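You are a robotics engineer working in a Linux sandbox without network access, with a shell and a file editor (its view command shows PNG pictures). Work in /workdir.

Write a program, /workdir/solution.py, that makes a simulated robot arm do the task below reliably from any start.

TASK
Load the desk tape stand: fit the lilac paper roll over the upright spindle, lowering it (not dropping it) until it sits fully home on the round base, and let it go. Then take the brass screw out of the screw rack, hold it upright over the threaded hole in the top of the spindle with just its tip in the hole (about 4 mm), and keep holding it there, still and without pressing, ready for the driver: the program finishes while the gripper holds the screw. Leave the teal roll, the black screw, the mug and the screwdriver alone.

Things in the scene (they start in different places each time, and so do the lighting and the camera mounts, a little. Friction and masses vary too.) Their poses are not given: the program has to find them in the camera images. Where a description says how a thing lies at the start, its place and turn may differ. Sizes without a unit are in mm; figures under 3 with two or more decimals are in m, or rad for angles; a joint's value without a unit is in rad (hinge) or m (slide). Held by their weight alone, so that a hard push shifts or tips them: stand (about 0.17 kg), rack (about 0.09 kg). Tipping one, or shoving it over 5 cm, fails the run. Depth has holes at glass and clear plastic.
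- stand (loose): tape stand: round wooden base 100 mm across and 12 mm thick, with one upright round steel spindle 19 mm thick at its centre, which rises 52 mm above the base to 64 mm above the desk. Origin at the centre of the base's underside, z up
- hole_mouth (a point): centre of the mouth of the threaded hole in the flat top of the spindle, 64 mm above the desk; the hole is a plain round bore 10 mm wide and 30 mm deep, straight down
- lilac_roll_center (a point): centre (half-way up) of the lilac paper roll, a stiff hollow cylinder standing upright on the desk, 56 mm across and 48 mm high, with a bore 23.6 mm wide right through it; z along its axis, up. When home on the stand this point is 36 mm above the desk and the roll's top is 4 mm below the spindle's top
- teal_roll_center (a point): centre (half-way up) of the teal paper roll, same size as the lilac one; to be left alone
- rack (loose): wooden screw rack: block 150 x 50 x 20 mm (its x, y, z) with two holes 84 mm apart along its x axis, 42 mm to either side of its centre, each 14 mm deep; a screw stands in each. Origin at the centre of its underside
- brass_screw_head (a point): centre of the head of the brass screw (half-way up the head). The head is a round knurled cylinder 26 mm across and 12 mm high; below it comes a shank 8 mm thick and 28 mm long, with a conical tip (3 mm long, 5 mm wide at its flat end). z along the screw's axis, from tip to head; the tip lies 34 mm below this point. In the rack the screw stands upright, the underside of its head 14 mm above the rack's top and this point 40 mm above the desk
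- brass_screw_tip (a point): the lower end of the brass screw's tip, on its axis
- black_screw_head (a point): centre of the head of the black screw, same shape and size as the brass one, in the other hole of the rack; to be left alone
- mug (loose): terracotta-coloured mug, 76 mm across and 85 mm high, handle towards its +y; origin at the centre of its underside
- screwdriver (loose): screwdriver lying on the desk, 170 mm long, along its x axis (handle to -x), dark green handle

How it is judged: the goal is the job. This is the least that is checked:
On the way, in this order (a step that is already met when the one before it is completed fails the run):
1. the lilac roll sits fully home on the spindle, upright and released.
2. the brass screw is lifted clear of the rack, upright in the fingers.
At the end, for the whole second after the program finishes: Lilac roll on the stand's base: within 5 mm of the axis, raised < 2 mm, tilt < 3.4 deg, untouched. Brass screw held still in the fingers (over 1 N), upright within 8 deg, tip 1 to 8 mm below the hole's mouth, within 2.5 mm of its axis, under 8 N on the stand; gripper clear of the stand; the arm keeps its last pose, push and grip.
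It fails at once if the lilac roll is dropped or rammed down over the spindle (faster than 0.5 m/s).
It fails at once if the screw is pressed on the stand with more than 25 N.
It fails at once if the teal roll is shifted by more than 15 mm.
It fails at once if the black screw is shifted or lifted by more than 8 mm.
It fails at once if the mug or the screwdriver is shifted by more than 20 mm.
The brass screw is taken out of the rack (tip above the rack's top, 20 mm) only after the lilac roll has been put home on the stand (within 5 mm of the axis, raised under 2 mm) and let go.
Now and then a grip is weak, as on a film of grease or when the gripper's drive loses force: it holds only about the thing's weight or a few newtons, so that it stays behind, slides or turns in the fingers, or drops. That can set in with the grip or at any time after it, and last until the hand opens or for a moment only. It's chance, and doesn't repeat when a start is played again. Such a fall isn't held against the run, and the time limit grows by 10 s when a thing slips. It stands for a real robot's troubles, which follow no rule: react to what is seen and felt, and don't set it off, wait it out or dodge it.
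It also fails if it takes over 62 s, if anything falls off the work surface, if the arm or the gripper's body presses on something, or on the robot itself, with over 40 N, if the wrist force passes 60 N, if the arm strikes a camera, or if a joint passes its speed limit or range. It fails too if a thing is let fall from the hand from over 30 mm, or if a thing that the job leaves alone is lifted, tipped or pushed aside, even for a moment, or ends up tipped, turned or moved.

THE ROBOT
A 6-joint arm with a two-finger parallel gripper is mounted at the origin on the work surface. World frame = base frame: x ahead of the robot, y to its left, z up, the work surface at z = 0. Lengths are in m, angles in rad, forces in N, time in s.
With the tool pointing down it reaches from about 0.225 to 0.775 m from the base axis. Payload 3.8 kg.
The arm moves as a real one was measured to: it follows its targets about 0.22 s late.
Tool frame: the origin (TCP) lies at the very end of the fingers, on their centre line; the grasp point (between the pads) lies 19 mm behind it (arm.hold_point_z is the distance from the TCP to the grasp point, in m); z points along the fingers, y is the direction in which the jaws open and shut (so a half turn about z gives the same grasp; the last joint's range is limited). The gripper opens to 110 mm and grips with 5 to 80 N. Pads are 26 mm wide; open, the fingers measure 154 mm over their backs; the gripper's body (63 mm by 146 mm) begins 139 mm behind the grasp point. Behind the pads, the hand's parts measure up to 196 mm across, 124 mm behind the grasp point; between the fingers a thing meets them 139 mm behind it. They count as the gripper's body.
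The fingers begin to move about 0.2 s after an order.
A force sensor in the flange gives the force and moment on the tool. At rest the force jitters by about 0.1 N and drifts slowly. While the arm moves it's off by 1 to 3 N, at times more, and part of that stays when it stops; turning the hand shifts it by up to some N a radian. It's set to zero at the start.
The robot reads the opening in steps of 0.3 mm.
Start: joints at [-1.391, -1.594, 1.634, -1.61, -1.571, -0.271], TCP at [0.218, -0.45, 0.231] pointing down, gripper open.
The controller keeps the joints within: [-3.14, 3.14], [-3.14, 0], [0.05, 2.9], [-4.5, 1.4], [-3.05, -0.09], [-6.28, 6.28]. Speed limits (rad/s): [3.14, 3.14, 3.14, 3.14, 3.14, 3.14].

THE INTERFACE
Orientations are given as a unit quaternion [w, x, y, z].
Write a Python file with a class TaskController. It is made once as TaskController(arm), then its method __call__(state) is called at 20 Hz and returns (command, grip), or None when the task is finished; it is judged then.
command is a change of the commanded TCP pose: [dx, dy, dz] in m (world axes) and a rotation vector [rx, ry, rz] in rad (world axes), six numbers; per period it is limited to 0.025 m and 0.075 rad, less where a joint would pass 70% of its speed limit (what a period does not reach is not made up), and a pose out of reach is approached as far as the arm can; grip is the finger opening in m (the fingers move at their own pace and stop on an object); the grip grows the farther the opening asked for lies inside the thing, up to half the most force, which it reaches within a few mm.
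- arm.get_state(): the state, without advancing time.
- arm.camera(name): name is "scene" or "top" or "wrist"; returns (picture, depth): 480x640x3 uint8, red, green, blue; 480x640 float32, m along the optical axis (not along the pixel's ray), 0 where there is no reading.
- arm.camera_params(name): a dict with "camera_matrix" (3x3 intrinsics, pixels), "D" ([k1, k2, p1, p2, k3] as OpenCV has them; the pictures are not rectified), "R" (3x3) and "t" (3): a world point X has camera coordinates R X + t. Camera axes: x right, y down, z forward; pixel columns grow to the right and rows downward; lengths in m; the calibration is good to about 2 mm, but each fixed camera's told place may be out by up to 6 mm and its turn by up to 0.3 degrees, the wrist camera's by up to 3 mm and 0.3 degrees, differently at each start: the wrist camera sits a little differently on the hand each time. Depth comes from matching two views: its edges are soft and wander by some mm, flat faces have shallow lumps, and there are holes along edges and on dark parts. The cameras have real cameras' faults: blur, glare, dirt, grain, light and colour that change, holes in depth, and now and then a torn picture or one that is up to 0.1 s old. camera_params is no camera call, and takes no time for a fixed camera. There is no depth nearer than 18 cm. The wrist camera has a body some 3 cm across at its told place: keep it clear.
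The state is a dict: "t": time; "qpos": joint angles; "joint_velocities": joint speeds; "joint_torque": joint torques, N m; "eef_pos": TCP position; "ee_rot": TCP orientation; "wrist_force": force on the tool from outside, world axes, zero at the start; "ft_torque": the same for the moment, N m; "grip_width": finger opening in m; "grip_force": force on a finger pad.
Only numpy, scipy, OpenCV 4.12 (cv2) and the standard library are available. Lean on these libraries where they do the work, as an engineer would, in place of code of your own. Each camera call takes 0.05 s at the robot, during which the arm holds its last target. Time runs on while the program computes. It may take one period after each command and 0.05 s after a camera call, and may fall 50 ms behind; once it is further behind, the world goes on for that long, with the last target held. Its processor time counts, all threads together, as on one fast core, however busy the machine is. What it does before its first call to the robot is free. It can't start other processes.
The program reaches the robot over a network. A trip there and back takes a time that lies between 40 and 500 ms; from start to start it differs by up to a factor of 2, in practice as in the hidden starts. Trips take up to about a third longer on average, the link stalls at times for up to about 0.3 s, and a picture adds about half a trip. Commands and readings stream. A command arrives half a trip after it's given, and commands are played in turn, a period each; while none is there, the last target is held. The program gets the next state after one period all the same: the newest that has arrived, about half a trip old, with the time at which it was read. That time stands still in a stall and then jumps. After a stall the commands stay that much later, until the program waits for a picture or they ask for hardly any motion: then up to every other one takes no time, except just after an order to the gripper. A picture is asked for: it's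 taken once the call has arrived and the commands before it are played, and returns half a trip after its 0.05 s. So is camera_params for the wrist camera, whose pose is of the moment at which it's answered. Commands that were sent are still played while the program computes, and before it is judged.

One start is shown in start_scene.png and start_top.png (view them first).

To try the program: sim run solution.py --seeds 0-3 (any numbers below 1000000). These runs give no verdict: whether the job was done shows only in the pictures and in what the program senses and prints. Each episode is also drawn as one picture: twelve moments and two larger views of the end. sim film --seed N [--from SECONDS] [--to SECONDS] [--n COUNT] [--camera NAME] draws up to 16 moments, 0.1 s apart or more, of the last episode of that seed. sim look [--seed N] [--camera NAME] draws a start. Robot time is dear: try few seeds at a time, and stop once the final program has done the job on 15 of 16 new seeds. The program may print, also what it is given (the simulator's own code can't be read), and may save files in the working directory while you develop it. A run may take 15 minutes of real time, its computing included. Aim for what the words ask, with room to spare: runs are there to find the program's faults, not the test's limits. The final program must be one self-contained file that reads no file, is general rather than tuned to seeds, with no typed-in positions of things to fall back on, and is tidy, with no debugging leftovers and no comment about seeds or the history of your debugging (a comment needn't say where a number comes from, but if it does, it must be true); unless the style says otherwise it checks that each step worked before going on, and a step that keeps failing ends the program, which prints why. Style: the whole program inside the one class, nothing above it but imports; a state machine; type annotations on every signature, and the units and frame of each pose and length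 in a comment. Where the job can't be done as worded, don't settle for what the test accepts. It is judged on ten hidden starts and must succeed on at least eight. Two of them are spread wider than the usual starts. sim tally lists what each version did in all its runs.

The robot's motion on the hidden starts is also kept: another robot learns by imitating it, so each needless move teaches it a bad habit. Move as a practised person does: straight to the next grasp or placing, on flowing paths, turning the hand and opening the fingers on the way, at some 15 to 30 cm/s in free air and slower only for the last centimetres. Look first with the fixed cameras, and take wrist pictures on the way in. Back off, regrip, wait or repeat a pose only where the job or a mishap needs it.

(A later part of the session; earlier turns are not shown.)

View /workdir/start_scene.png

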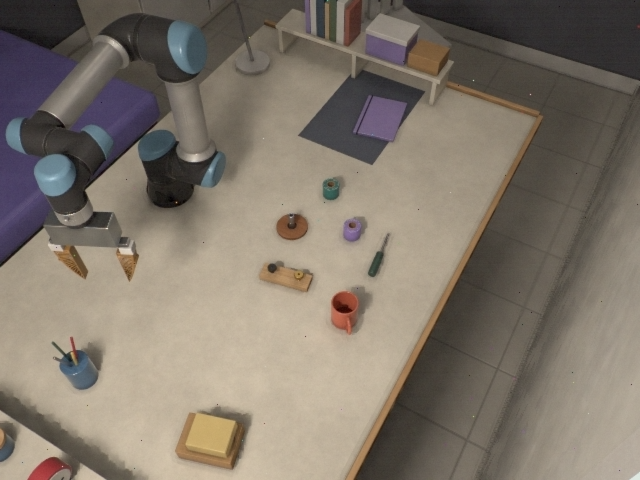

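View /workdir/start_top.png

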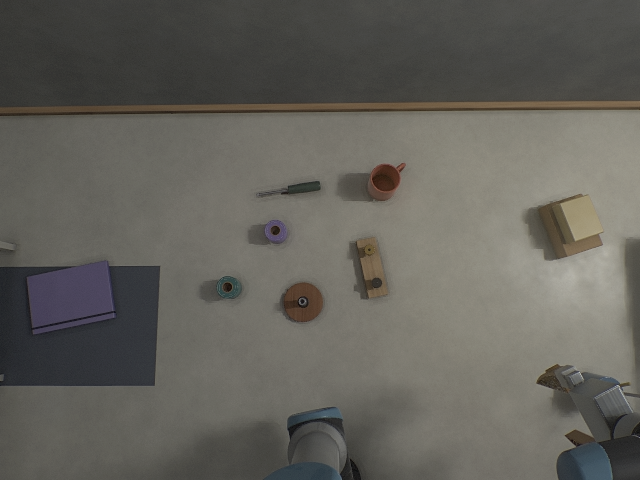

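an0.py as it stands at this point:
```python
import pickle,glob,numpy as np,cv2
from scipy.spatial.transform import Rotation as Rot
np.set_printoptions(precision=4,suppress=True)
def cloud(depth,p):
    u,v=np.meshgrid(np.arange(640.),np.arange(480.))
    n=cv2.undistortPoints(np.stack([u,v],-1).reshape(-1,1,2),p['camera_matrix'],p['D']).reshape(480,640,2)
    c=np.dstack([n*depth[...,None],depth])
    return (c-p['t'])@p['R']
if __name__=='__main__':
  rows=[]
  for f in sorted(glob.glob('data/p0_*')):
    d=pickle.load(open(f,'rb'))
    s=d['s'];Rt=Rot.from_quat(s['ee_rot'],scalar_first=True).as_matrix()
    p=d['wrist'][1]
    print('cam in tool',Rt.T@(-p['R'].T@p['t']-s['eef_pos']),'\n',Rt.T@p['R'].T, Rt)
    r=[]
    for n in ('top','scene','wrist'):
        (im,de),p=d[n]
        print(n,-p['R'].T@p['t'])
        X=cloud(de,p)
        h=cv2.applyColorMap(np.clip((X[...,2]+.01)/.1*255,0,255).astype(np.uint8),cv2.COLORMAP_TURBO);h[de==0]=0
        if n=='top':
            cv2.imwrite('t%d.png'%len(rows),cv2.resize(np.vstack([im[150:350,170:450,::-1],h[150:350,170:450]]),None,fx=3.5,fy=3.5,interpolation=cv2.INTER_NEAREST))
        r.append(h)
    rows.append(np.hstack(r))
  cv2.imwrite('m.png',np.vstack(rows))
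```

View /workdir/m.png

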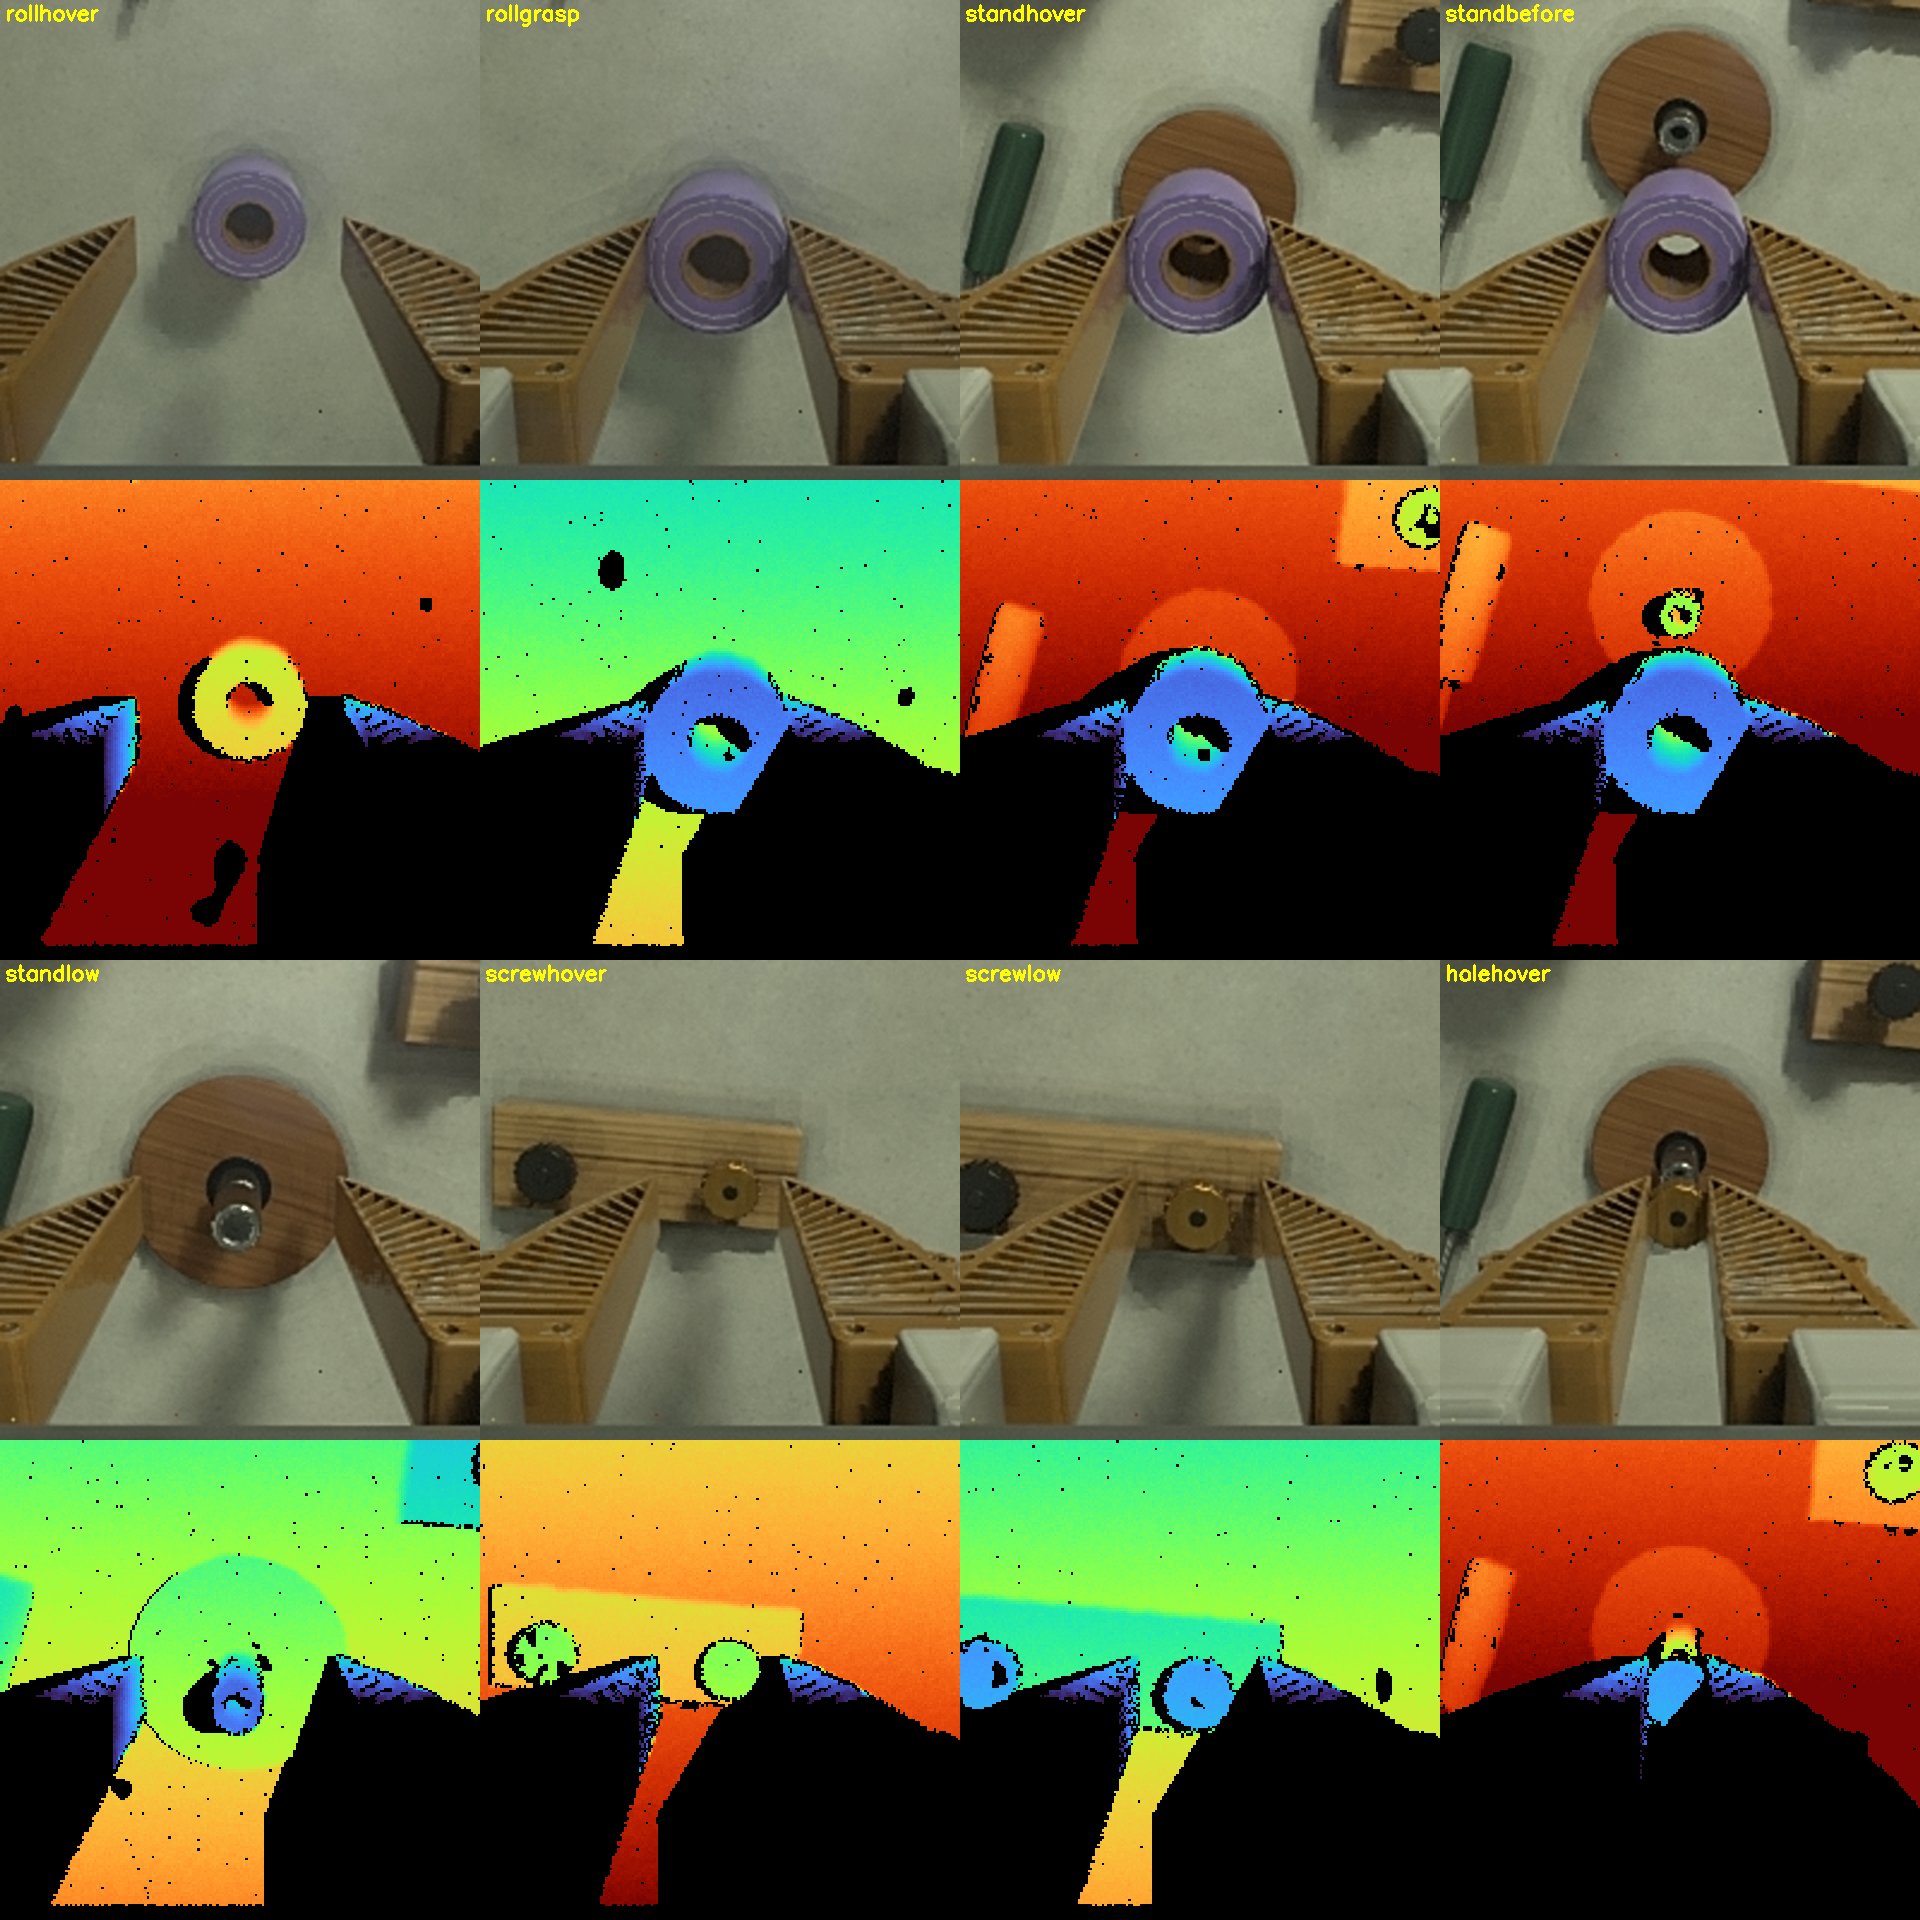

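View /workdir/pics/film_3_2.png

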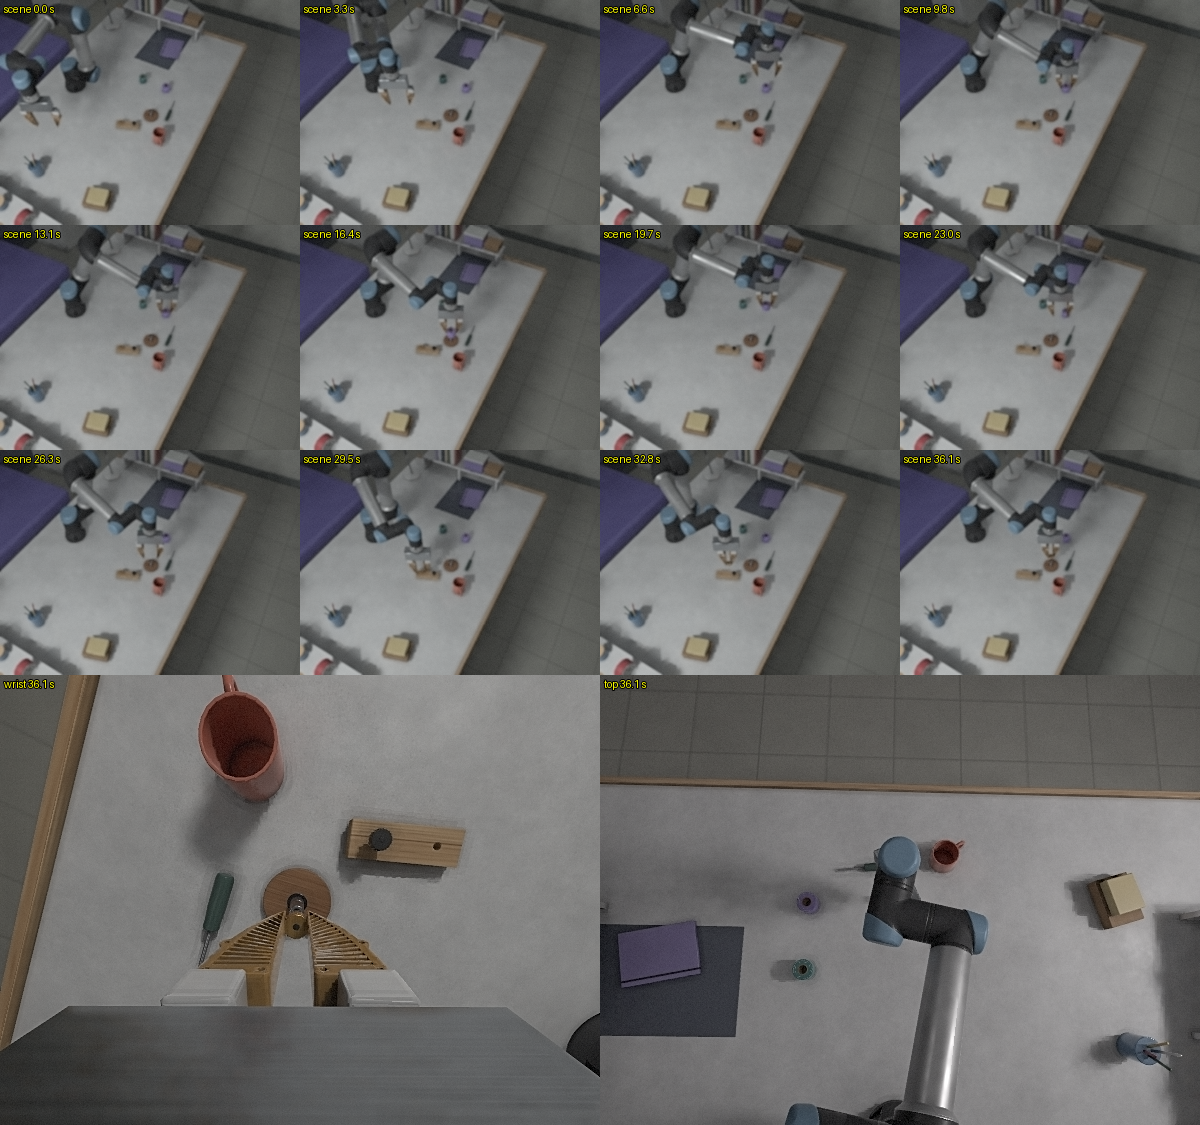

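```bash
cd /workdir; cat > an3.py <<'E'
import pickle,glob,numpy as np,cv2
from an0 import cloud
from scipy.spatial.transform import Rotation as Rot
np.set_printoptions(precision=4,suppress=True,linewidth=150)
log,pics=pickle.load(open(sorted(glob.glob('data/p1_*'))[-1],'rb'))
P={t:(im,de,p,s) for t,n,im,de,p,s in pics if n=='wrist'}
cols=[]
for tag,c,half in [('rollgrasp',(.5965,.2565,.048),.04),('standhover',(.6075,.0105,.012),.06),('standlow',(.6075,.0105,.064),.02),('screwhover',(.475,-.1435,.046),.02),('screwgrasp',(.475,-.1435,.046),.02)]:
    im,de,p,s=P[tag]
    res=2*half/380
    H=p['camera_matrix']@np.c_[p['R'],p['t']]@np.array([[0,res,c[0]-half],[res,0,c[1]-half],[0,0,c[2]],[0,0,1]])
    W=lambda a,f=cv2.INTER_CUBIC:cv2.warpPerspective(a,H,(380,380),flags=f|cv2.WARP_INVERSE_MAP)
    X=cloud(de,p);z=X[...,2]
    desk=(de>0)&(abs(z)<.006); A=np.c_[X[desk][:,:2]-s['eef_pos'][:2],np.ones(desk.sum())];print(tag,np.linalg.lstsq(A,z[desk])[0],z[desk].std())
    top=(de>0)&(np.hypot(X[...,0]-c[0],X[...,1]-c[1])<half*.7)&(abs(z-c[2])<.005);print('  top',np.median(z[top]),z[top].std(),top.sum())
    w=np.median(im[desk],0);L=np.log((im.astype(np.float32)+3)/(w+3)).astype(np.float32)
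    g=lambda a,lo,hi:cv2.cvtColor(np.clip((a-lo)/(hi-lo)*255,0,255).astype(np.uint8),cv2.COLOR_GRAY2BGR)
    cols.append(np.vstack([np.clip(W(im)/w*170,0,255).astype(np.uint8)[...,::-1],g(W(L[...,0]-L[...,2]),-.5,1),g(W(L[...,1]-(L[...,0]+L[...,2])/2),-.4,.3),g(W(np.where(de>0,z,-1).astype(np.float32),cv2.INTER_NEAREST),c[2]-.02,c[2]+.01)]))
cv2.imwrite('m.png',np.hstack(cols))
E
python3 an3.py
```

View /workdir/m.png

```text
rollgrasp [-0.002   0.0017  0.0002] 0.0008420086294804276
  top 0.04820378369939408 0.0010467389177154947 2175
standhover [-0.0014  0.0015  0.0003] 0.0010733778481276629
  top 0.012147697897177446 0.000904891816578284 1074
standlow [-0.0015  0.0013  0.0002] 0.0008976591962603732
  top 0.06365413198903146 0.001472435945241299 265
screwhover [-0.0015  0.0012  0.    ] 0.0008964249021830258
  top 0.04598605382357478 0.0010812935512027593 434
screwgrasp [-0.0016  0.0013  0.0002] 0.0008425544345212522
  top 0.046018966967160395 0.0011982466238837555 390
```

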